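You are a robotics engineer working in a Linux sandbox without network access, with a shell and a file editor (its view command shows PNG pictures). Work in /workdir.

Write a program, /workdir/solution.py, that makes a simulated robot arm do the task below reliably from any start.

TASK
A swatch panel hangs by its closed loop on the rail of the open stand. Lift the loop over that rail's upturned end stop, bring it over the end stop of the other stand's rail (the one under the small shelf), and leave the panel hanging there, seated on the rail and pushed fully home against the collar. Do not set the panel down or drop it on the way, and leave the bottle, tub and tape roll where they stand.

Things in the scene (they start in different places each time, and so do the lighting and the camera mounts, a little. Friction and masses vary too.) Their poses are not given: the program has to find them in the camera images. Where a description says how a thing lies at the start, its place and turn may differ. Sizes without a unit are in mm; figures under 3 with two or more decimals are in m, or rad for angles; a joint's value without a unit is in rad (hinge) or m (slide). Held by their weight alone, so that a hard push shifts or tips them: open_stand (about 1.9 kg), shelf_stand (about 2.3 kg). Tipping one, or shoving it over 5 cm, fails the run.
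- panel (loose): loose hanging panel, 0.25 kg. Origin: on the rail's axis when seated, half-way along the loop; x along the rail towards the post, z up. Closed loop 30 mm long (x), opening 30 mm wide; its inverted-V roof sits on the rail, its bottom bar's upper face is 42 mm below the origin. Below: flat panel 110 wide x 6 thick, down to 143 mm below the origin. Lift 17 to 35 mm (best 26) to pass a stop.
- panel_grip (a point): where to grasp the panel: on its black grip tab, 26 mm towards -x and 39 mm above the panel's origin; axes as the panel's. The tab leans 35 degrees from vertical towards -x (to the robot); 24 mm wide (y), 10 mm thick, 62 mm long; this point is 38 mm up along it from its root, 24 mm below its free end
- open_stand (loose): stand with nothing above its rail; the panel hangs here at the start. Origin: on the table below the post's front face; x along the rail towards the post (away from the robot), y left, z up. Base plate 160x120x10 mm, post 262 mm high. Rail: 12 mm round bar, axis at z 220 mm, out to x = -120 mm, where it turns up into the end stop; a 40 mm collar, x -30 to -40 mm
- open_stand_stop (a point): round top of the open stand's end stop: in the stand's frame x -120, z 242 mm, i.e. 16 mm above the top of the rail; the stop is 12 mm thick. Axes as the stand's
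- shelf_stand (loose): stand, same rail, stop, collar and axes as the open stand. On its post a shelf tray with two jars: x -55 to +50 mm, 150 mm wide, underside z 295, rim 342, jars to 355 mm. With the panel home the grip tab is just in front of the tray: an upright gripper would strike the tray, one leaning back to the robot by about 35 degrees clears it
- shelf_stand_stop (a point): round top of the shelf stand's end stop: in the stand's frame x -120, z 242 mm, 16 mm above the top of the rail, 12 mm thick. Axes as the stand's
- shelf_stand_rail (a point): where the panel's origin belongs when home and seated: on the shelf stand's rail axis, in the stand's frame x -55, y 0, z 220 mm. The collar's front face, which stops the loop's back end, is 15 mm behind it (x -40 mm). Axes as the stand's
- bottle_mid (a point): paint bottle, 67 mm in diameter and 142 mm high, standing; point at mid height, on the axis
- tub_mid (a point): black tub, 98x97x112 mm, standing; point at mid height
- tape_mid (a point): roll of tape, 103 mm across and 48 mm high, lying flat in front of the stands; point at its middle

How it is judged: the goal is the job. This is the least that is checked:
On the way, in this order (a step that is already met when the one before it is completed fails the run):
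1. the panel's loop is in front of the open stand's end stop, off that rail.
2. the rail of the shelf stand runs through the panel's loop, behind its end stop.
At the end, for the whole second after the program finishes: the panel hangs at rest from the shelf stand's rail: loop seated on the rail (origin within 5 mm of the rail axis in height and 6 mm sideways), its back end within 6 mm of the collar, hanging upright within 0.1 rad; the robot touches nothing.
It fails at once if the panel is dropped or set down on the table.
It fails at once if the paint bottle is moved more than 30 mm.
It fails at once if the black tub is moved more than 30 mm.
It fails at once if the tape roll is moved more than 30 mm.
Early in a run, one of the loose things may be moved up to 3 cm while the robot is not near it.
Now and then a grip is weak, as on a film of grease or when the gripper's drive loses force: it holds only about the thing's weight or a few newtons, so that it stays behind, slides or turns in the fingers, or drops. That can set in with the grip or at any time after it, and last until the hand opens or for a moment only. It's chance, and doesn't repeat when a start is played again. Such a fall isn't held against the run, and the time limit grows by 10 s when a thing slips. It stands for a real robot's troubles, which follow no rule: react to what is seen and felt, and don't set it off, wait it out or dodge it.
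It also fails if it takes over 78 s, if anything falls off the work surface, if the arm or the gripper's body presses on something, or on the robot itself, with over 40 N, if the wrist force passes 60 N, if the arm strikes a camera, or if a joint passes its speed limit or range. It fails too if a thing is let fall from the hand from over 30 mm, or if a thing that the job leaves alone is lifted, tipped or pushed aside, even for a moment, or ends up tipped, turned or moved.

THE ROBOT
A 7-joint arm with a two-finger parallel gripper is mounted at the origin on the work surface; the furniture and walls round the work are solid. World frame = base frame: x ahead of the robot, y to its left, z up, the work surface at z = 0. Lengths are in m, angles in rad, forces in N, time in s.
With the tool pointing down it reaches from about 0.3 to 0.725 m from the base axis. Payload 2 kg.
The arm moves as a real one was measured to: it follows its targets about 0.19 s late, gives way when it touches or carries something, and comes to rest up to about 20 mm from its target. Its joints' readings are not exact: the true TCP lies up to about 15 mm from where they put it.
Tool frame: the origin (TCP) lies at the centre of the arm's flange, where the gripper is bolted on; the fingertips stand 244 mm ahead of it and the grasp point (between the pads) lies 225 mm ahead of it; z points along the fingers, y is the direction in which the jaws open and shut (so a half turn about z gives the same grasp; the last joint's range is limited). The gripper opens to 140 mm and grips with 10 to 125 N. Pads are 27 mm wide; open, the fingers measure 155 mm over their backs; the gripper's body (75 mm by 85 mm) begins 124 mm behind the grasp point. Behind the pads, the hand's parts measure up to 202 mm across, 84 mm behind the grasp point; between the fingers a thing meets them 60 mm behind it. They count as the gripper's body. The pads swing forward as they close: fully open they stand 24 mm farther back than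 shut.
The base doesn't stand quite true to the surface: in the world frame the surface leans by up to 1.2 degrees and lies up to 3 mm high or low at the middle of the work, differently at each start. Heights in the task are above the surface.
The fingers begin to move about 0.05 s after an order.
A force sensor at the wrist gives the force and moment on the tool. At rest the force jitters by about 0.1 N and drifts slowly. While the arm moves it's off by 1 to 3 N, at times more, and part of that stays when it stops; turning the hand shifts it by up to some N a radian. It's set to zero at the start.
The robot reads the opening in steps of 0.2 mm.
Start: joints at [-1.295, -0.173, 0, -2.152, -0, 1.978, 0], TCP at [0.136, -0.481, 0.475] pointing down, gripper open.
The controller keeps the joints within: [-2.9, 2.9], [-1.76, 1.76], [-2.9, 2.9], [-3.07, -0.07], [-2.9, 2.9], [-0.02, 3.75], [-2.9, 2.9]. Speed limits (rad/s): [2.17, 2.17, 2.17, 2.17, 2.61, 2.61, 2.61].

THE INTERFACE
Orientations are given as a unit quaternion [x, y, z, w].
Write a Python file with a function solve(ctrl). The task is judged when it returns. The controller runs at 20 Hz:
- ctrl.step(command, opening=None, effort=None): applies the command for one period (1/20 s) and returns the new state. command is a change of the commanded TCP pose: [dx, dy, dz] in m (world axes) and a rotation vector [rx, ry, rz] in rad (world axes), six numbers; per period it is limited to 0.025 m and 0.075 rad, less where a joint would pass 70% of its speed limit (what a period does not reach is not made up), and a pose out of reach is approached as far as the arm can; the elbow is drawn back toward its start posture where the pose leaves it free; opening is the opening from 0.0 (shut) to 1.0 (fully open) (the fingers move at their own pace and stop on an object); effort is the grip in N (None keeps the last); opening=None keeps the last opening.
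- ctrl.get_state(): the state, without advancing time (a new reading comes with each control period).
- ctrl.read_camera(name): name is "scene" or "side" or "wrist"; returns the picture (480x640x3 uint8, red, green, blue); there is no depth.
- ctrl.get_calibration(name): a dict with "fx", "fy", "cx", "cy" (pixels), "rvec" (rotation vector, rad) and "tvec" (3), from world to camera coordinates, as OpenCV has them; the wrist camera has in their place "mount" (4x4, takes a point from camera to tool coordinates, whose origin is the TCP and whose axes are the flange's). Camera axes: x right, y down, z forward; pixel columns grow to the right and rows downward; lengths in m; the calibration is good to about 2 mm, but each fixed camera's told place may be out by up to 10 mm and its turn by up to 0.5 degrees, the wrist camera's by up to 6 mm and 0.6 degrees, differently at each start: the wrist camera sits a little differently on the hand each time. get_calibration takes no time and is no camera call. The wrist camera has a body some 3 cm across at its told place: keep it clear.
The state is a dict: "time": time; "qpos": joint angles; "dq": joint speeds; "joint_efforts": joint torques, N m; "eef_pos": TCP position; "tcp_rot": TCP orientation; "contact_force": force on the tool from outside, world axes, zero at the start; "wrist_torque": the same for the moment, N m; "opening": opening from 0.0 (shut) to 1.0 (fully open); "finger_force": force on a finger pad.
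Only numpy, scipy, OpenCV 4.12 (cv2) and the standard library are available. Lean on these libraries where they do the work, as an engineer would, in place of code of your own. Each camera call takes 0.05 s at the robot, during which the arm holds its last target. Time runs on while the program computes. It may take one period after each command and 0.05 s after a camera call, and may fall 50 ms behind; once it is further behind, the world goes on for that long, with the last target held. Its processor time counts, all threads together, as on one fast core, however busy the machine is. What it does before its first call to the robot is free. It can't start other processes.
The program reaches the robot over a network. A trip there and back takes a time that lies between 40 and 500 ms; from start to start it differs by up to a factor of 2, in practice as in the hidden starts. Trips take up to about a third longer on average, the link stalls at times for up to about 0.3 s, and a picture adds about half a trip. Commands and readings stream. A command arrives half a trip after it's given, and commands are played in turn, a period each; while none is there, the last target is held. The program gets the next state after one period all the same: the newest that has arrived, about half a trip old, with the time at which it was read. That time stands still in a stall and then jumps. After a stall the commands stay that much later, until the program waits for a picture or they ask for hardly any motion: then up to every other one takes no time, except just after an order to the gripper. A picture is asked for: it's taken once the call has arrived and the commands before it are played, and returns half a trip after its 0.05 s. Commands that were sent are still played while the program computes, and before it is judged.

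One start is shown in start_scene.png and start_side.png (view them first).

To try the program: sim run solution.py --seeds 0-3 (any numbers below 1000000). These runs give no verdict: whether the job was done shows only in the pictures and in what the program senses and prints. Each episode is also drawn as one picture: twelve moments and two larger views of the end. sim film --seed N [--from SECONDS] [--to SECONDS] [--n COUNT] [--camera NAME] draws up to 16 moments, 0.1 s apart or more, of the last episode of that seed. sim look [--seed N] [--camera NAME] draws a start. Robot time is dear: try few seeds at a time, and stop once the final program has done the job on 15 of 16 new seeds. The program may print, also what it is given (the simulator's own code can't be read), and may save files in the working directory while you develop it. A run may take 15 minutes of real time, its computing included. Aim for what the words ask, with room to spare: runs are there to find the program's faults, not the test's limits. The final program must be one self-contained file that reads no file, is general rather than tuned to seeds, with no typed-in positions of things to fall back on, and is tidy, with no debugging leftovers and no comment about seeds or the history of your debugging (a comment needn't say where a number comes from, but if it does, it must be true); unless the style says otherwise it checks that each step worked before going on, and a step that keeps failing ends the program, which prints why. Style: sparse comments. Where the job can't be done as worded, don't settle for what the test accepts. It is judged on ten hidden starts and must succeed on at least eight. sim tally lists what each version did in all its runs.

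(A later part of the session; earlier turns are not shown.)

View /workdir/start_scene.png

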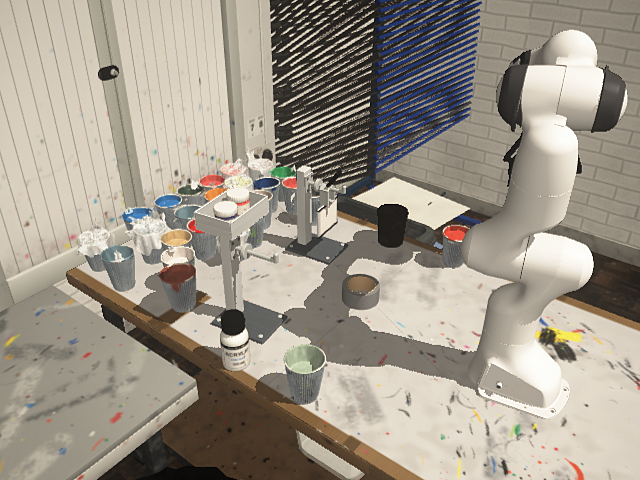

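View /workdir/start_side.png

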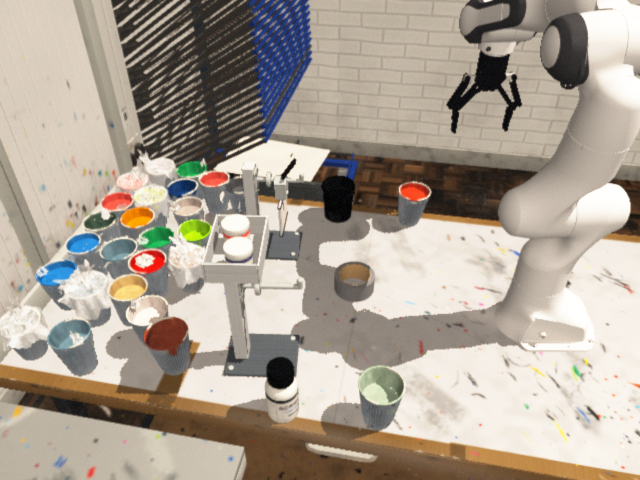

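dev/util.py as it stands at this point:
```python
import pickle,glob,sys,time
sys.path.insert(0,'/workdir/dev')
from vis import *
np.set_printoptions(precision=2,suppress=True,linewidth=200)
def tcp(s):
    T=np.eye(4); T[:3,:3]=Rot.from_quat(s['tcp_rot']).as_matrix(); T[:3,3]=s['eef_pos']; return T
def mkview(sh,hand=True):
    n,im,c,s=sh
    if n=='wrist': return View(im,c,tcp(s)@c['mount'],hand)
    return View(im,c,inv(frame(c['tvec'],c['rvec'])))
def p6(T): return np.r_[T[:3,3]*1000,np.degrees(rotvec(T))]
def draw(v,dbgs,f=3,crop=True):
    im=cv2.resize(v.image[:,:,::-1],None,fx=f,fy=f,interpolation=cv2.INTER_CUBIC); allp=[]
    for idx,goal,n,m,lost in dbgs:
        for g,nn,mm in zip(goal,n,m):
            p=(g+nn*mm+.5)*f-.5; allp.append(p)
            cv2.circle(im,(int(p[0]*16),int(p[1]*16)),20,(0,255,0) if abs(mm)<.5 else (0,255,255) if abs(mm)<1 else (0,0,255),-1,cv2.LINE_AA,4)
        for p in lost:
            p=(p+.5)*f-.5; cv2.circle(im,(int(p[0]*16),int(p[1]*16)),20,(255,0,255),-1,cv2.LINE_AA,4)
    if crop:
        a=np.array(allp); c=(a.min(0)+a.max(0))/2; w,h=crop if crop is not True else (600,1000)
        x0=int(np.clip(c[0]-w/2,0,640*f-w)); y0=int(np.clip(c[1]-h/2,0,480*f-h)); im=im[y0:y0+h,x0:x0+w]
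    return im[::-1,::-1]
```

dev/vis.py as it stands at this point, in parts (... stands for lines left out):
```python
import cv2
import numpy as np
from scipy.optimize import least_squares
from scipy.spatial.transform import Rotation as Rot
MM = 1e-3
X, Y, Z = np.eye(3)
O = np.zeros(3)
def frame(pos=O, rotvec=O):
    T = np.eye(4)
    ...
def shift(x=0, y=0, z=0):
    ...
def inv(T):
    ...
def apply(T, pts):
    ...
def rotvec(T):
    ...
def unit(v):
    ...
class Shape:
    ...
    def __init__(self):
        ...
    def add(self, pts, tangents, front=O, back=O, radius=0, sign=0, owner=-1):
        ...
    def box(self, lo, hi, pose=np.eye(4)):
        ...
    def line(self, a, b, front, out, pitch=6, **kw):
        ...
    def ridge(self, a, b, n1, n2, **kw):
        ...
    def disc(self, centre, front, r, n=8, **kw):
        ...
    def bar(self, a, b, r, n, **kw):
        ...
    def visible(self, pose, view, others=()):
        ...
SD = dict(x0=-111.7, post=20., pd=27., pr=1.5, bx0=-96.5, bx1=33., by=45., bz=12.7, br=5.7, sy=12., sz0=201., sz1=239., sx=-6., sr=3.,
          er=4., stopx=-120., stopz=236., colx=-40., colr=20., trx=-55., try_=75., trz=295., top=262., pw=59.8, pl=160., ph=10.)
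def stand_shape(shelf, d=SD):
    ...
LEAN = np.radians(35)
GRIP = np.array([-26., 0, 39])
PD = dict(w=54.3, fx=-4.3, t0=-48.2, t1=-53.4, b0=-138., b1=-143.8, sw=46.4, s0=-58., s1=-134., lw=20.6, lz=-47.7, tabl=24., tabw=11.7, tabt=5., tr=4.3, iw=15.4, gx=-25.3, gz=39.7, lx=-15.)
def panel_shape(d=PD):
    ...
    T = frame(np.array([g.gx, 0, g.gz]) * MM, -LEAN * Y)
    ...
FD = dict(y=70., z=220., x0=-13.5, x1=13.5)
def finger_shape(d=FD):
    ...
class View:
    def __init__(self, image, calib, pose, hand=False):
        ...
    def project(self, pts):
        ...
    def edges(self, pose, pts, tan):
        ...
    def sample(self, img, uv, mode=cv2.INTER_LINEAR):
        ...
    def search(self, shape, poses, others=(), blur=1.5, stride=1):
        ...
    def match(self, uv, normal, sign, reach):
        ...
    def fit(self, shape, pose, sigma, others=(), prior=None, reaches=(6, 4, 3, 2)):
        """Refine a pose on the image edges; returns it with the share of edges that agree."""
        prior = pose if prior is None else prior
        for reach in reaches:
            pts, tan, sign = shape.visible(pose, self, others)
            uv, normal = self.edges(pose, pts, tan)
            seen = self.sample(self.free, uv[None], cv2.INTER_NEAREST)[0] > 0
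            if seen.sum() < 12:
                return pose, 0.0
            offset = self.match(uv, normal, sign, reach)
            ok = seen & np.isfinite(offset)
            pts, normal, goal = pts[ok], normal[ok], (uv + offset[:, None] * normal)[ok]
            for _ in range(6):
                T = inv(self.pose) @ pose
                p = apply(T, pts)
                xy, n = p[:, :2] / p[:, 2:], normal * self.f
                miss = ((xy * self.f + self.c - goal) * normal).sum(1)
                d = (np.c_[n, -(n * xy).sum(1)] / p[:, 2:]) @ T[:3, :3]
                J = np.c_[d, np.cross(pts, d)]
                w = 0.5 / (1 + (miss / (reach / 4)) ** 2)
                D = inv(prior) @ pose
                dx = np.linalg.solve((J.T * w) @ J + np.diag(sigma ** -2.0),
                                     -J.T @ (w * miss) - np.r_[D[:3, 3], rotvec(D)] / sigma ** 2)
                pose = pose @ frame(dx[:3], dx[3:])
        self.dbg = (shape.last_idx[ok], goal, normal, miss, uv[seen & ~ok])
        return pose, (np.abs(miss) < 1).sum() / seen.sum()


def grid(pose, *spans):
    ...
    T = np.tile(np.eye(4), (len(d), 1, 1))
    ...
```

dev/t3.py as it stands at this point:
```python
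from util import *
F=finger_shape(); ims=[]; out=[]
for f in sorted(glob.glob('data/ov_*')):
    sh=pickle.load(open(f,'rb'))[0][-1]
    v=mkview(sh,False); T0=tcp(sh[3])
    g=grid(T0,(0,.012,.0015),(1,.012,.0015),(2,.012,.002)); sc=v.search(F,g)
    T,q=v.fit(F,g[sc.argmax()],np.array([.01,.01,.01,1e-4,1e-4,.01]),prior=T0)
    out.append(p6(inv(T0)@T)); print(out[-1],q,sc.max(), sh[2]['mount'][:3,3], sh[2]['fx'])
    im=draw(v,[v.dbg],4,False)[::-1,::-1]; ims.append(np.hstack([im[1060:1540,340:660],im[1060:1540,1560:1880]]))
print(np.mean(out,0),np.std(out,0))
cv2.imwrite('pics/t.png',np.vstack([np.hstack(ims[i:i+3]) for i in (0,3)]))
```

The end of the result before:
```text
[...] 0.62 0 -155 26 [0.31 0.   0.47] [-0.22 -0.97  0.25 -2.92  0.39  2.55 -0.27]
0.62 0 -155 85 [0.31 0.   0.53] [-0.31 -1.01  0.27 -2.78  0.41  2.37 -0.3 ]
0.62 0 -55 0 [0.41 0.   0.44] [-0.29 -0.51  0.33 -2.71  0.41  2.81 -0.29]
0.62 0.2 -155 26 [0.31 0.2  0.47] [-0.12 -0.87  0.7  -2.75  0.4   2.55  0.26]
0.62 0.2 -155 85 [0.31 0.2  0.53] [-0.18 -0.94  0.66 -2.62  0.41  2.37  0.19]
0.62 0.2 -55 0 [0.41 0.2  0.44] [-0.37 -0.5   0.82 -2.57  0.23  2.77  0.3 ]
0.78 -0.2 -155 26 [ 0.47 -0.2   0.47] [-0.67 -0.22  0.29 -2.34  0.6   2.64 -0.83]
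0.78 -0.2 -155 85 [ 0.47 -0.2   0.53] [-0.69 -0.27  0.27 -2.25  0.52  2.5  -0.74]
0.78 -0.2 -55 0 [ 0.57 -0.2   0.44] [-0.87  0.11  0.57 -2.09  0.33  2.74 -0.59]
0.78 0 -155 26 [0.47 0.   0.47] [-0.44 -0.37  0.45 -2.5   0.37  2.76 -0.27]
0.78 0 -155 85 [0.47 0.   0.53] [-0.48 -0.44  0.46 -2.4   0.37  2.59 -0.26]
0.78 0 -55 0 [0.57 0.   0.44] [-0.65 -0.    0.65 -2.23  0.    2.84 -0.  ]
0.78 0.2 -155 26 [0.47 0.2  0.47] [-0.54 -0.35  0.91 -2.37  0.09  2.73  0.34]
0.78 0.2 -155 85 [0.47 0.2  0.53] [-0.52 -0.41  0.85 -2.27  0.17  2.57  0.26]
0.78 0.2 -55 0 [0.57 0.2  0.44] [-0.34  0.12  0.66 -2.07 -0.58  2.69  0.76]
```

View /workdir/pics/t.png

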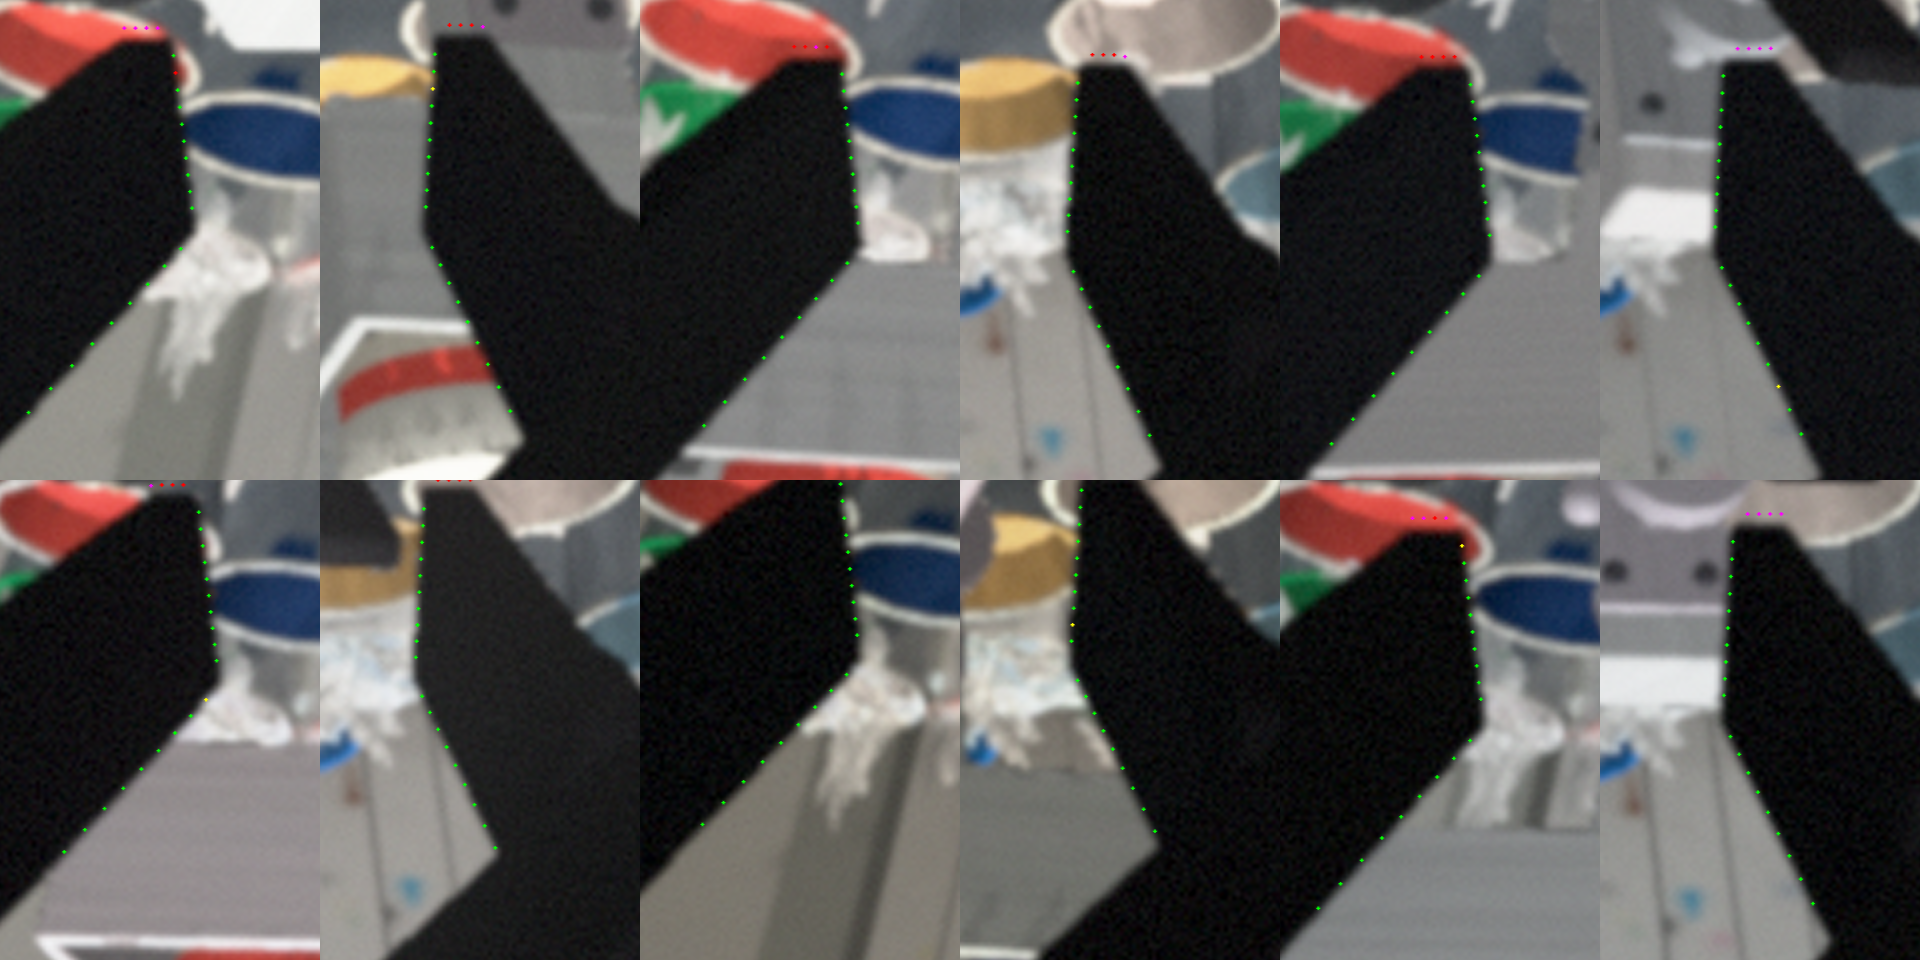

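```bash
cd /workdir; cat > solution.py <<'E'
"""Move the swatch panel from the open stand's rail to the shelf stand's rail.

The stands, the panel and the fingertips are found by fitting edge models to wrist camera
pictures. Poses are 4x4 matrices in metres; model dimensions and shifts are in mm.
"""
import cv2
import numpy as np
from scipy.spatial.transform import Rotation

MM = 1e-3
X, Y, Z = np.eye(3)
ZERO = np.zeros(3)
PERIOD = 0.05

LEAN = np.radians(35)
RAIL_Z = 220
HOME_X = -55
CLEAR_X = -152
PASS_LIFT = 26
CARRY_LIFT = 82
JAW_GAP = 60 / 140
EFFORT = 90


class Failure(Exception):
    pass


def frame(pos=ZERO, rotvec=ZERO):
    T = np.eye(4)
    T[:3, :3] = cv2.Rodrigues(np.array(rotvec, float))[0]
    T[:3, 3] = pos
    return T


def shift(x=0, y=0, z=0):
    return frame(np.array([x, y, z]) * MM)


inv = np.linalg.inv
norm = np.linalg.norm


def apply(T, pts):
    return pts @ T[:3, :3].T + T[:3, 3]


def rotvec(T):
    return Rotation.from_matrix(T[:3, :3]).as_rotvec()


def offset(base, T):
    """Position (mm) and turn (degrees) of T in the frame base."""
    D = inv(base) @ T
    return np.r_[D[:3, 3] / MM, np.degrees(rotvec(D))]


def unit(v):
    return v / (norm(v, axis=-1, keepdims=True) + 1e-12)


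def grid(pose, **spans):
    """Poses round a given one; each span is (half range, step) in mm or degrees."""
    ticks = [np.arange(-round(r / s), round(r / s) + 1) * s
             for r, s in (spans.get(k, (0, 1)) for k in ('x', 'y', 'z', 'roll', 'pitch', 'yaw'))]
    d = np.stack(np.meshgrid(*ticks, indexing='ij'), -1).reshape(-1, 6)
    T = np.tile(np.eye(4), (len(d), 1, 1))
    T[:, :3, :3], T[:, :3, 3] = Rotation.from_rotvec(d[:, 3:], degrees=True).as_matrix(), d[:, :3] * MM
    return pose @ T


def spread(mm, tilt, yaw):
    return np.r_[np.ones(3) * mm * MM, np.radians([tilt, tilt, yaw])]


class Shape:
    """Edge samples and occluding boxes of a rigid thing.

    A sample shows while its front normal faces the camera and its back normal does not.
    Its sign is 1 where the outside is brighter, -1 where it is darker, 0 where unknown.
    """

    def __init__(self, pivot=ZERO):
        self.rows = np.zeros((0, 15))
        self.boxes = []
        self.pivot = np.array(pivot) * MM
        self.part = np.eye(4)

    def add(self, pts, tangents, front=ZERO, back=ZERO, radius=0, sign=0, owner=-1):
        R = self.part[:3, :3].T
        cols = apply(self.part, pts * MM), tangents @ R, front @ R, back @ R, np.array([radius * MM, sign, owner])
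        self.rows = np.vstack([self.rows, np.hstack([np.broadcast_to(c, (len(pts), 3)) for c in cols])])

    def box(self, lo, hi):
        self.boxes.append((self.part, np.array(lo) * MM, np.array(hi) * MM))
        return len(self.boxes) - 1

    def line(self, a, b, front, out, pitch=6, **kw):
        n = max(2, round(norm(np.subtract(b, a)) / pitch))
        self.add(np.linspace(a, b, n), np.cross(front, out), front, **kw)

    def ridge(self, a, b, n1, n2, **kw):
        self.line(a, b, n1, n2, back=n2, **kw)
        self.line(a, b, n2, n1, back=n1, **kw)

    def disc(self, centre, front, r, n=8, **kw):
        t = np.arange(n)[:, None] * 2 * np.pi / n
        out = np.cos(t) * Y + np.sin(t) * np.cross(front, Y)
        self.add(np.array(centre) + r * out, np.cross(front, out), front, **kw)

    def bar(self, a, b, r, n, **kw):
        for side in (1, -1):
            self.add(np.linspace(a, b, n), side * unit(np.subtract(b, a)), radius=r, **kw)

    def visible(self, pose, view, others=()):
        """Points, tangents and signs of the edges that the view should show."""
        eye = apply(inv(pose), view.pose[:3, 3])
        pts, tan, front, back, extra = np.split(self.rows, 5, 1)
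        radius, sign, owner = extra.T
        ray = unit(pts - eye)
        pts = pts + radius[:, None] * unit(np.cross(ray, tan))
        ok = ((front * ray).sum(1) <= 0) & ((back * ray).sum(1) >= 0) & (np.abs((tan * ray).sum(1)) < 0.97)
        boxes = self.boxes + [(inv(pose) @ T @ B, lo, hi) for shape, T in others for B, lo, hi in shape.boxes]
        for i, (B, lo, hi) in enumerate(boxes):
            start = apply(inv(B), eye)
            d = apply(inv(B), pts) - start + 1e-12
            t0, t1 = (lo - start) / d, (hi - start) / d
            near, far = np.minimum(t0, t1).max(1), np.maximum(t0, t1).min(1)
            ok &= ~((near < far) & (near < 0.99) & (far > 0) & (owner != i))
        self.last_idx = np.nonzero(ok)[0]  # DEV
        return pts[ok], tan[ok], sign[ok]


def stand_shape(shelf):
    s = Shape(pivot=(-80, 0, RAIL_Z))
    top = 295 if shelf else 262
    plate = s.box((-112, -60, 0), (48, 60, 10))
    post = s.box((0, -20, 10), (27, 20, top))
    for z, up in ((4, -Z), (6, Z)):
        style = dict(sign=1, radius=4, owner=plate, pitch=7)
        s.ridge((-107.7, -52, z), (-107.7, 52, z), up, -X, **style)
        s.ridge((44.3, -52, z), (44.3, 52, z), up, X, **style)
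        for k in (1, -1):
            s.ridge((-104, k * 55.8, z), (40, k * 55.8, z), up, k * Y, **style)
    s.line((0, -14, 10), (0, 14, 10), -X, -Z, sign=-1, owner=plate, pitch=5)
    for k in (1, -1):
        for x, n in ((1.5, -X), (25.5, X)):
            s.ridge((x, k * 18.5, 18), (x, k * 18.5, top - 8), n, k * Y, radius=1.5, owner=post, pitch=9)
        for x in (-96.5, 33):
            s.disc((x, k * 45, 12.7), Z, 5.7, sign=-1, owner=plate)
        for z in (201, 239):
            s.disc((-6, k * 12, z), -X, 3, sign=1, owner=post)
    s.disc((-40, 0, RAIL_Z), -X, 20, n=16, owner=s.box((-40, -18, 202), (-30, 18, 238)))
    s.bar((-108, 0, RAIL_Z), (-48, 0, RAIL_Z), 6, 9, owner=s.box((-120, -6, 214), (-40, 6, 226)))
    s.bar((-120, 0, 222), (-120, 0, 235), 6, 5, owner=s.box((-126, -6, 214), (-114, 6, 242)))
    if shelf:
        tray = s.box((-55, -75, 295), (50, 75, 342))
        s.ridge((-55, -70, 295), (-55, 70, 295), -X, -Z, owner=tray, pitch=9)
        for k in (1, -1):
            for x, n in ((-55, -X), (50, X)):
                s.ridge((x, k * 75, 299), (x, k * 75, 338), n, k * Y, owner=tray, pitch=7)
    return s


def panel_shape():
    s = Shape()
    sheet = s.box((-4, -56, -145), (4, 56, -47))
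    loop = s.box((-15, -21, -48), (15, 21, 8))
    strip = dict(sign=1, owner=sheet, pitch=4.5)
    s.line((-4.3, -51, -138), (-4.3, 51, -138), -X, Z, **strip)
    s.line((-4.3, -51, -143.8), (-4.3, 51, -143.8), -X, -Z, **strip)
    for k in (1, -1):
        s.line((-4.3, k * 25, -48.2), (-4.3, k * 52, -48.2), -X, Z, **strip)
        s.line((-4.3, k * 25, -53.4), (-4.3, k * 52, -53.4), -X, -Z, **strip)
        for j in (1, -1):
            s.ridge((j * 3, k * 54.3, -58), (j * 3, k * 54.3, -134), j * X, k * Y, owner=sheet, pitch=5)
            s.ridge((j * 15, k * 20.6, -40), (j * 15, k * 20.6, -4), j * X, k * Y, owner=loop, pitch=5)
        s.line((-3, k * 46.4, -63), (-3, k * 46.4, -130), -X, k * Y, owner=sheet, pitch=9)
        s.line((-15, k * 15.4, -38), (-15, k * 15.4, -6), -X, -k * Y, owner=loop, pitch=8)
        s.line((-15, k * 3, -47.7), (-15, k * 18, -47.7), -X, -Z, owner=loop)
    s.part = shift(-25.3, 0, 39.7) @ frame(rotvec=-LEAN * Y)
    tab = dict(sign=1, radius=4.3, owner=s.box((-5, -12, -38), (5, 12, 24)), pitch=4)
    for j in (1, -1):
        s.ridge((j * 0.7, -8, 19.7), (j * 0.7, 8, 19.7), j * X, Z, **tab)
        for k in (1, -1):
            s.ridge((j * 0.7, k * 7.4, -26), (j * 0.7, k * 7.4, 20), j * X, k * Y, **tab)
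    return s


def fingertip_shape():
    """The pads of the fully open gripper, in the tool frame."""
    s = Shape(pivot=(0, 0, 220))
    for k in (1, -1):
        s.line((-10, k * 70.4, 220), (10, k * 70.4, 220), -k * Y, Z, sign=1, pitch=2)
        s.line((-12.7, k * 72, 220), (-12.7, k * 76, 220), -X, Z, sign=1, pitch=1)
        s.line((12.7, k * 70.4, 216), (12.7, k * 70.4, 180), -k * Y, X, sign=1, pitch=4)
    return s


OPEN, SHELF, PANEL, FINGERTIPS = stand_shape(False), stand_shape(True), panel_shape(), fingertip_shape()
HAND_DOWN = frame(rotvec=np.pi * X)
PADS = shift(z=225)
GRASP = shift(-26, 0, 39) @ frame(rotvec=-LEAN * Y) @ HAND_DOWN @ inv(PADS)


class View:
    """A picture with its camera's pose in the world."""

    def __init__(self, image, calib, pose, hide_hand=True):
        self.image = image  # DEV
        self.f, self.c = np.array([calib['fx'], calib['fy']]), np.array([calib['cx'], calib['cy']])
        self.pose = pose
        smooth = cv2.GaussianBlur(image.astype(np.float32), (0, 0), 0.8)
        self.colour = np.sqrt(smooth + 4)
        self.slopes = {}
        self.free = np.zeros(image.shape[:2], np.uint8)
        self.free[4:-4, 4:-4] = 1
        if hide_hand:
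            dark = (cv2.cvtColor(smooth, cv2.COLOR_RGB2GRAY) < 45).astype(np.uint8)
            dark[:240] = 0
            _, labels = cv2.connectedComponents(cv2.morphologyEx(dark, cv2.MORPH_OPEN, np.ones((9, 9))))
            hand = np.isin(labels, labels[-1][labels[-1] > 0]).astype(np.uint8)
            self.free[cv2.dilate(hand, np.ones((9, 9))) > 0] = 0

    def project(self, pts):
        p = apply(inv(self.pose), pts)
        return p[..., :2] / np.maximum(p[..., 2:], 0.01) * self.f + self.c

    @staticmethod
    def sample(image, uv, mode=cv2.INTER_LINEAR):
        return cv2.remap(image, uv.astype(np.float32), None, mode)

    def slope(self, blur):
        if blur not in self.slopes:
            grey = cv2.GaussianBlur(cv2.cvtColor(self.colour, cv2.COLOR_RGB2GRAY), (0, 0), blur)
            gx, gy = (cv2.Sobel(grey, cv2.CV_32F, i, 1 - i, scale=blur / 8) for i in (1, 0))
            gain = self.free / np.sqrt(gx * gx + gy * gy + 0.04)
            self.slopes[blur] = cv2.merge([gx * gain, gy * gain])
        return self.slopes[blur]

    def score(self, shape, poses, others=(), blur=1.5, stride=2):
        """Edge evidence, -1 to 1, for each of many poses that are seen from much the same side."""
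        pts, tan, sign = (a[::stride].astype(np.float32) for a in shape.visible(poses[len(poses) // 2], self, others))
        if len(pts) < 6:
            return np.zeros(len(poses))
        K = np.array([[self.f[0], 0, self.c[0], 0], [0, self.f[1], self.c[1], 0], [0, 0, 1, 0]])
        P = (K @ inv(self.pose) @ poses).astype(np.float32).transpose(1, 0, 2)
        p, t = P[..., :3] @ pts.T + P[..., 3:], P[..., :3] @ tan.T
        u, v = p[:2] / np.maximum(p[2], 0.01)
        du, dv = t[0] - u * t[2], t[1] - v * t[2]
        gx, gy = cv2.split(cv2.remap(self.slope(blur), u, v, cv2.INTER_LINEAR))
        across, along = gy * du - gx * dv, gx * du + gy * dv
        merit = np.where(sign == 0, 0.5 * np.abs(across), sign * across) - 0.5 * np.abs(along)
        return (merit / (cv2.magnitude(du, dv) + 1e-6)).mean(1)

    def best(self, shape, poses, others=(), **kw):
        return poses[self.score(shape, poses, others, **kw).argmax()]

    def match(self, uv, normal, sign, reach):
        """Distance along each normal to the likeliest image edge; nan where there is none."""
        k = np.arange(-reach - 2, reach + 3)
        line = uv[:, None] + k[:, None] * normal[:, None]
        along = (normal[:, ::-1] * [1, -1])[:, None]
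        profile = sum(self.sample(self.colour, line + j * along) for j in (-1, 0, 1)) / 3
        g = (profile[:, 2:] - profile[:, :-2]) / 2
        g = np.where(sign[:, None] == 0, np.sqrt((g ** 2).mean(2)), sign[:, None] * g.mean(2))
        a, b, c = g[:, :-2], g[:, 1:-1], g[:, 2:]
        distance = k[2:-2] + (c - a) / (2 * np.maximum(2 * b - a - c, 1e-6))
        peak = (b >= a) & (b > c) & (b > 0.07) & (self.sample(self.free, line[:, 2:-2], cv2.INTER_NEAREST) > 0)
        merit = np.where(peak, np.minimum(b, 0.5) * np.exp(-np.minimum((distance / reach) ** 2, 9)), 0)
        return np.where(merit.max(1) > 0, distance[np.arange(len(uv)), merit.argmax(1)], np.nan)

    def fit(self, shape, pose, sigma, others=(), prior=None):
        """Refine a pose on the image edges; returns it with the share of edges that agree."""
        prior = pose if prior is None else prior
        lever = np.eye(6)
        lever[:3, 3:] = np.cross(shape.pivot, np.eye(3))
        stiffness = lever.T @ np.diag(sigma ** -2.0) @ lever
        self.dbg = None  # DEV
        for reach in (6, 4, 3, 2):
            pts, tan, sign = shape.visible(pose, self, others)
            if len(pts) < 15:
                return prior, 0.0
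            uv = self.project(apply(pose, pts))
            normal = unit(self.project(apply(pose, pts + MM * tan)) - uv)[:, ::-1] * [-1, 1]
            seen = self.sample(self.free, uv[None], cv2.INTER_NEAREST)[0] > 0
            distance = self.match(uv, normal, sign, reach)
            ok = seen & np.isfinite(distance)
            if ok.sum() < 15:
                return prior, 0.0
            pts, normal, goal = pts[ok], normal[ok], (uv + distance[:, None] * normal)[ok]
            for _ in range(6):
                T = inv(self.pose) @ pose
                p = apply(T, pts)
                xy, n = p[:, :2] / p[:, 2:], normal * self.f
                miss = ((xy * self.f + self.c - goal) * normal).sum(1)
                d = (np.c_[n, -(n * xy).sum(1)] / p[:, 2:]) @ T[:3, :3]
                J = np.c_[d, np.cross(pts, d)]
                w = 0.5 / (1 + (4 * miss / reach) ** 2)
                D = inv(prior) @ pose
                step = np.linalg.solve((J.T * w) @ J + stiffness,
                                       -J.T @ (w * miss) - stiffness @ np.r_[D[:3, 3], rotvec(D)])
                pose = pose @ frame(step[:3], step[3:])
        self.dbg = (shape.last_idx[ok], goal, normal, miss, uv[seen & ~ok])  # DEV
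        return pose, (np.abs(miss) < 1).sum() / seen.sum()


class Arm:
    """Straight moves of the point between the pads, trimmed against the arm's own sag and friction."""

    def __init__(self, ctrl):
        self.ctrl = ctrl
        self.state = ctrl.get_state()
        self.goal = self.sent = self.tcp
        self.tip = shift(z=270)
        self.trim = np.zeros(6)
        self.forces = [self.state['contact_force']]

    @property
    def tcp(self):
        return frame(self.state['eef_pos'], Rotation.from_quat(self.state['tcp_rot']).as_rotvec())

    @property
    def gap(self):
        return self.state['opening'] * 140

    def force(self, n=4):
        return np.mean(self.forces[-n:], 0)

    def error(self, goal):
        a, b = goal @ self.tip, self.tcp @ self.tip
        return np.r_[a[:3, 3] - b[:3, 3], rotvec(a @ inv(b))]

    def tick(self, error=None, **gripper):
        if error is not None:
            limit = np.repeat([0.025, 0.05], 3)
            self.trim = np.clip(self.trim + error * np.repeat([2.0, 1.0], 3) * PERIOD, -limit, limit)
        tip = self.goal @ self.tip
        command = frame(rotvec=self.trim[3:]) @ tip
        command[:3, 3] = tip[:3, 3] + self.trim[:3]
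        command = command @ inv(self.tip)
        before = self.state['time']
        self.state = self.ctrl.step(np.r_[command[:3, 3] - self.sent[:3, 3], rotvec(command @ inv(self.sent))], **gripper)
        self.sent = command
        self.fresh = self.state['time'] > before
        if self.fresh:
            self.forces.append(self.state['contact_force'])

    def move(self, goal, speed=0.2, steer=False, guard=None):
        """Go straight to a pose; returns False if the force changed by more than guard on the way."""
        start = self.goal @ self.tip
        travel, turn = (goal @ self.tip - start)[:3, 3], rotvec(goal @ inv(self.goal))
        def along(u):
            T = frame(rotvec=u * turn) @ start
            T[:3, 3] = start[:3, 3] + u * travel
            return T @ inv(self.tip)
        n = int(1.5 * max(norm(travel) / speed, norm(turn) / 0.7, 0.25 * norm(travel) ** 0.5 / 0.15) / PERIOD) + 1
        rest = self.force()
        for u in np.arange(1, n + 1) / n:
            self.goal = along(u * u * (3 - 2 * u))
            error = None
            if steer and self.fresh and norm(travel) > 0.004:
                done = ((self.tcp @ self.tip - start)[:3, 3] @ travel) / (travel @ travel)
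                error = self.error(along(np.clip(done, 0, 1)))
            self.tick(error)
            if guard and norm(self.force() - rest) > guard:
                return False
        return True

    def wait(self, seconds, **gripper):
        for _ in range(round(seconds / PERIOD)):
            self.tick(**gripper)
            gripper = {}

    def settle(self, tolerance=1.0, patience=2.5):
        """Wait for the arm to arrive, then trim until it rests within tolerance (mm) of its goal."""
        self.wait(0.35)
        calm = 0
        for _ in range(round(patience / PERIOD)):
            error = self.error(self.goal)
            near = norm(error[:3]) < tolerance * MM
            calm = calm + self.fresh if near else 0
            if calm >= 4:
                break
            self.tick(error if self.fresh and not near else None)

    def go(self, goal, speed=0.2, tolerance=1.0, **kw):
        ok = self.move(goal, speed, **kw)
        if ok:
            self.settle(tolerance)
        return ok


def on_rail(stand, x, lift=0):
    return stand @ shift(x, 0, RAIL_Z + lift)


class Job:
    def __init__(self, ctrl):
        self.ctrl = ctrl
        self.arm = Arm(ctrl)
        self.calib = ctrl.get_calibration('wrist')
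        self.mount = np.array(self.calib['mount'])
        self.stands = {}
        self.panel = None
        self.held = None

    def say(self, *words):
        print('%5.1f s' % self.arm.state['time'], *words)

    def look(self, **kw):
        image = self.ctrl.read_camera('wrist')
        self.arm.state = self.ctrl.get_state()
        self.picture = image
        return View(image, self.calib, self.arm.tcp @ self.mount, **kw)

    def survey(self):
        arm = self.arm
        arm.move(frame([0.30, 0, 0.58], -np.radians(33) * Y) @ HAND_DOWN, 0.4)
        arm.wait(0.5)
        view = self.look(hide_hand=False)
        tips, agree = view.fit(FINGERTIPS, view.best(FINGERTIPS, grid(arm.tcp, x=(12, 1.5), y=(12, 1.5), z=(12, 2)), stride=1),
                               spread(10, 0.01, 0.5), prior=arm.tcp)
        self.say('tips', offset(arm.tcp, tips).round(1), round(agree, 2))
        self.mount = inv(tips) @ arm.tcp @ self.mount
        view = View(self.picture, self.calib, arm.tcp @ self.mount)
        poses, scores = [], []
        for y in np.arange(-0.32, 0.33, 0.16):
            for yaw in np.arange(-0.4, 0.41, 0.1):
                poses.append(grid(frame([0.67, y, 0]), x=(176, 8), y=(80, 8)) @ frame(rotvec=yaw * Z))
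                scores.append(view.score(OPEN, poses[-1], blur=3))
        poses, scores = np.concatenate(poses), np.concatenate(scores)
        first = poses[scores.argmax()]
        second = poses[np.where(norm(poses[:, :2, 3] - first[:2, 3], axis=1) > 0.11, scores, -1).argmax()]
        hung = [view.score(PANEL, grid(on_rail(T, -76), x=(40, 4), y=(16, 4), z=(16, 4))).max() for T in (first, second)]
        self.stands[OPEN], self.stands[SHELF] = (first, second) if hung[0] > hung[1] else (second, first)
        self.say('hung', np.round(hung, 2))
        self.find_hanging(view, OPEN)
        self.find_stand(view, SHELF, [(PANEL, self.panel)])

    def find_stand(self, view, shape, others=()):
        T = view.best(shape, grid(self.stands[shape], x=(40, 5), y=(40, 5), yaw=(9, 3)), others, blur=2.5)
        T = view.best(shape, grid(T, x=(18, 3), y=(9, 3), z=(16, 4), yaw=(2, 2)), others)
        T, agree = view.fit(shape, T, spread(20, 1.5, 5), others)
        self.say('stand', shape is SHELF, offset(np.eye(4), T).round(1), round(agree, 2))
        self.stands[shape] = T

    def find_hanging(self, view, shape):
        T = view.best(PANEL, grid(on_rail(self.stands[shape], -76), x=(64, 4), y=(40, 4), z=(12, 4)), blur=2)
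        T = view.best(PANEL, grid(T, x=(9, 3), y=(4, 2), z=(9, 3), roll=(4, 4), yaw=(8, 4)))
        self.panel, agree = view.fit(PANEL, T, spread(20, 3, 5))
        self.find_stand(view, shape, [(PANEL, self.panel)])
        self.say('panel', offset(self.stands[shape], self.panel).round(1), round(agree, 2))

    def observe(self, shape):
        view = self.look()
        self.panel, a = view.fit(PANEL, self.arm.tcp @ self.held, spread(5, 2, 2))
        held = inv(self.arm.tcp) @ self.panel
        old = self.stands[shape]
        self.stands[shape], b = view.fit(shape, old, spread(2, 0.3, 0.3), [(PANEL, self.panel)])
        self.say('rel', offset(self.stands[shape], self.panel).round(1), 'held', offset(inv(GRASP), held).round(1), 'stand d',
                 offset(on_rail(old, -80), on_rail(self.stands[shape], -80)).round(1), round(a, 2), round(b, 2), self.arm.force().round(1), round(self.arm.gap, 1))
        self.held = held

    def hand_for(self, shape, x, lift):
        return on_rail(self.stands[shape], x, lift) @ inv(self.held)

    def run(self):
        arm = self.arm
        self.survey()
        self.held = inv(GRASP)
        arm.move(self.hand_for(SHELF, -178, 50))
        arm.wait(0.5)
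        self.find_stand(self.look(), SHELF)
        arm.go(self.hand_for(SHELF, CLEAR_X, PASS_LIFT), tolerance=4)
        self.find_stand(self.look(), SHELF)
        x = offset(self.stands[OPEN], self.panel)[0]
        self.cross(SHELF, OPEN, -190, 70, 0.25)
        arm.wait(0.5, opening=JAW_GAP)
        self.find_hanging(self.look(), OPEN)
        arm.go(self.panel @ GRASP @ shift(z=-50), tolerance=2)
        self.find_hanging(self.look(), OPEN)
        arm.go(self.panel @ GRASP, 0.08, steer=True)
        self.held = inv(arm.tcp) @ self.panel
        self.observe(OPEN)
        arm.wait(1.0, opening=0, effort=EFFORT)
        self.observe(OPEN)
        x = offset(self.stands[OPEN], self.panel)[0]
        arm.go(self.hand_for(OPEN, x, PASS_LIFT), 0.05, steer=True)
        self.observe(OPEN)
        arm.go(self.hand_for(OPEN, x, PASS_LIFT), 0.05)
        arm.go(self.hand_for(OPEN, CLEAR_X, PASS_LIFT), 0.05, steer=True, tolerance=3)
        self.observe(OPEN)
        arm.move(self.hand_for(OPEN, CLEAR_X - 5, CARRY_LIFT), 0.12)
        self.cross(OPEN, SHELF, -178, CARRY_LIFT, 0.18)
        arm.wait(0.5)
        self.observe(SHELF)
        arm.move(self.hand_for(SHELF, CLEAR_X - 3, CARRY_LIFT - 20), 0.1)
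        arm.go(self.hand_for(SHELF, CLEAR_X, PASS_LIFT), 0.1)
        self.observe(SHELF)
        arm.go(self.hand_for(SHELF, CLEAR_X, PASS_LIFT), 0.1)
        arm.go(self.hand_for(SHELF, -92, PASS_LIFT), 0.05, steer=True, tolerance=3)
        self.observe(SHELF)
        arm.go(self.hand_for(SHELF, -64, 6), 0.05, steer=True)
        self.observe(SHELF)
        arm.go(self.hand_for(SHELF, HOME_X, 3), 0.02, steer=True)
        self.observe(SHELF)
        arm.move(self.hand_for(SHELF, HOME_X + 2, -1), 0.02)
        arm.wait(0.6)
        self.observe(SHELF)
        arm.wait(1.0, opening=JAW_GAP)
        self.observe(SHELF)
        arm.go(arm.goal @ shift(z=-70), 0.08, steer=True, tolerance=4)
        self.find_hanging(self.look(), SHELF)
        arm.wait(0.5, opening=1)
        arm.go(arm.goal @ shift(y=-50), 0.08, tolerance=4)
        self.find_hanging(self.look(), SHELF)

    def cross(self, source, target, x, lift, speed):
        """Change stands along a path that stays in front of both end stops."""
        arm = self.arm
        goal = self.hand_for(target, x, lift)
        start = arm.goal.copy()
        gain = ((goal - start) @ arm.tip)[0, 3]
        if gain < 0:
            corner = frame(gain * X) @ start
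            corner[2, 3] = max(start[2, 3], goal[2, 3])
        else:
            corner = frame(-gain * X) @ goal
        arm.move(corner, speed)
        arm.move(goal, speed)


def solve(ctrl):
    try:
        Job(ctrl).run()
    except Failure as failure:
        print('Stopped:', failure)
E
cat > dev/rec.py <<'E'
import sys, pickle, time, importlib.util, traceback
import numpy as np
spec=importlib.util.spec_from_file_location('sol','/workdir/solution.py'); sol=importlib.util.module_from_spec(spec); spec.loader.exec_module(sol)
class Rec:
    def __init__(s,c): s.c=c; s.log=[]; s.shots=[]; s.fits=[]
    def step(s,cmd,**k):
        st=s.c.step(cmd,**k); a=s.job.arm if hasattr(s,'job') else None
        s.log.append((np.array(cmd),k,st,a.goal.copy(),a.trim.copy())); return st
    def get_state(s): return s.c.get_state()
    def get_calibration(s,n): return s.c.get_calibration(n)
    def read_camera(s,n):
        im=s.c.read_camera(n); s.shots.append((n,im,s.c.get_calibration(n),s.c.get_state())); return im
def solve(ctrl,hook=None):
    np.set_printoptions(suppress=True,linewidth=200)
    r=Rec(ctrl); fit=sol.View.fit
    names={sol.OPEN:'O',sol.SHELF:'S',sol.PANEL:'P',sol.FINGERTIPS:'F'}
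    def f(self,shape,pose,*a,**k):
        T,q=fit(self,shape,pose,*a,**k); r.fits.append((len(r.shots)-1,names.get(shape,'?'),self.pose,pose,T,q,getattr(self,'dbg',None))); return T,q
    sol.View.fit=f
    try:
        r.job=sol.Job(r)
        if hook: hook(r)
        r.job.run()
    except sol.Failure as e: print('Stopped:',e)
    except Exception: print(traceback.format_exc())
    finally:
        fn='data/run_%d.pkl'%(int(time.time()*1000)%10**9); print(fn)
        pickle.dump((r.shots,r.log,r.fits),open(fn,'wb'))
E
cat > dev/show.py <<'E'
from util import *
f=sys.argv[1] if len(sys.argv)>1 and sys.argv[1]!='-' else sorted(glob.glob('data/run_*'))[-1]
shots,log,fits=pickle.load(open(f,'rb'))
sel=[int(a) for a in sys.argv[2:]] or range(len(shots))
ims=[]; big=len(sel)<=4
for i in sel:
    class V: image=shots[i][1]
    last={x[1]:x[6] for x in fits if x[0]==i and x[6] is not None}
    im=draw(V,list(last.values()),2,False).copy()
    if shots[i][0]!='wrist': im=im[::-1,::-1].copy()
    im=im[:,160:1120] if big else cv2.resize(im[:,160:1120],None,fx=.5,fy=.5,interpolation=cv2.INTER_AREA)
    im=im.copy(); cv2.putText(im,'%d %.1f'%(i,shots[i][3]['time']),(5,25),0,.8,(0,255,255),2); ims.append(im)
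c=2 if big else 4
while len(ims)%c: ims.append(ims[0]*0)
cv2.imwrite('pics/t.png',np.vstack([np.hstack(ims[i:i+c]) for i in range(0,len(ims),c)]))
E
sim run dev/rec.py --seeds 1; python3 dev/show.py
```

View /workdir/pics/t.png

```text
seed 1: ran (57.79 s, 0.92 s of it while the program computed)
  peaks (forces smoothed over 0.04 s; joint_speed as a share of its limit): {'wrist_N': 5.83, 'joint_speed': 0.34}
  printed:
      3.7 s tips [ 2.   3.3 -1.2 -0.  -0.  -0.3] 0.98
      3.7 s hung [0.04 0.6 ]
      3.7 s stand False [725.9 -60.6   9.8  -0.2  -0.1   7. ] 0.82
      3.7 s panel [-92.5  -0.6 219.   -0.3   0.2   0.2] 0.96
      3.7 s stand True [683.2 112.    9.9  -0.4  -0.2  -2.8] 0.84
      6.0 s stand True [706.6 109.1  12.1   0.1  -0.5  -2.7] 0.88
      7.9 s stand True [706.9 110.6  10.6   0.2  -0.5  -2.7] 0.88
     10.3 s stand False [727.9 -56.5   9.4  -0.1  -0.8   6.8] 0.87
     10.3 s panel [-92.1  -0.7 220.9   0.1   0.7   0.5] 0.92
     12.7 s stand False [727.5 -57.1   9.4  -0.2  -1.    6.8] 0.83
     12.7 s panel [-91.8  -0.6 221.    0.1   0.8   0.3] 0.93
     16.0 s rel [-91.9  -0.6 221.1   0.1   0.8   0.3] held [-0.7  1.6 -0.3  0.   0.1 -0. ] stand d [ 0.1  1.2 -0.3  0.  -0.   0.1] 0.93 0.84 [-0.6  2.3  0.4] 60.0
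     17.2 s rel [-90.3  -0.5 220.7  -0.    0.8   0.7] held [ 0.1  0.8 -1.  -0.1  0.2  0.5] stand d [-0.2 -0.2  0.1 -0.  -0.   0.1] 0.94 0.83 [-0.9  2.2  0.7] 21.4
     21.0 s rel [-91.7   0.6 248.2   0.2  -0.2   0.2] held [-0.4  0.9 -0.9 -0.1  0.2  0.5] stand d [ 0.1  0.1  0.4 -0.1  0.   0. ] 0.91 0.81 [-0.5  1.8 -2.5] 21.4
     27.0 s rel [-153.6    1.5  247.     0.3   -0.2   -0.5] held [-0.8  1.  -0.5 -0.1  0.1  0.5] stand d [-0.7 -0.3  0.1 -0.1  0.1  0.1] 0.96 0.89 [-0.5  2.2 -2.3] 21.4
     30.6 s rel [-190.3   -5.8  299.9   -1.1    0.     0.1] held [-0.4  1.  -0.8 -0.3  0.2  0.4] stand d [ 0.2 -2.   0.6 -0.1 -0.  -0.1] 0.97 0.85 [-0.4  2.5 -2.3] 21.4
     34.6 s rel [-148.8   -0.8  248.3    0.1    0.     0.1] held [ 0.2  0.6 -1.4 -0.2  0.3  0.5] stand d [-0.2  1.6 -0.3  0.1  0.   0. ] 0.93 0.89 [-0.6  2.  -2.3] 21.4
     40.0 s rel [-93.1   0.  246.7   0.2   0.    0.2] held [-0.6  0.9 -0.7 -0.2  0.2  0.6] stand d [ 1.3  0.7 -0.5 -0.1  0.  -0.1] 0.92 0.88 [-0.5  2.3 -2.1] 21.4
     44.2 s rel [-61.7   0.3 227.4  -0.   -0.    0. ] held [-0.9  0.7 -0.4 -0.   0.2  0.7] stand d [-1.1 -0.1 -1.1  0.1 -0.   0.1] 0.92 0.85 [-0.5  2.  -2. ] 21.4
     47.9 s rel [-56.8   0.  221.1   0.1   0.4   0.2] held [-1.3  0.8 -0.5 -0.1  0.4  0.6] stand d [ 1.8  1.2  0.4  0.1 -0.2 -0.2] 0.9 0.88 [-5.2  1.4 -2. ] 21.4
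     49.1 s rel [-55.9  -0.  220.5  -0.    0.3   0.2] held [-1.2  0.7 -0.5  0.   0.4  0.7] stand d [ 2.1  0.2  0.3 -0.  -0.1 -0.2] 0.9 0.85 [-5.9  2.  -0.6] 21.4
     50.3 s rel [-42.7   1.  233.6   0.7  -0.7  -0.9] held [-0.1  0.9 -1.1  0.5  0.7 -0.4] stand d [-0.4  0.1 -1.1 -0.  -0.   0. ] 0.21 0.76 [-0.4  1.8  1.2] 60.0
     53.4 s stand True [712.4 110.4  10.3   0.2  -0.5  -3.4] 0.92
     53.4 s panel [-57.7   0.2 221.3   0.   -0.1   0.5] 0.96
     56.2 s stand True [712.3 111.3   9.8   0.3  -0.6  -3.3] 0.84
     56.2 s panel [-55.5   0.1 219.4  -0.2   0.2   0.2] 0.93
    data/run_216752397.pkl
seed 1 drawn, picture: /workdir/pics/film_15_1.png
1 run
```

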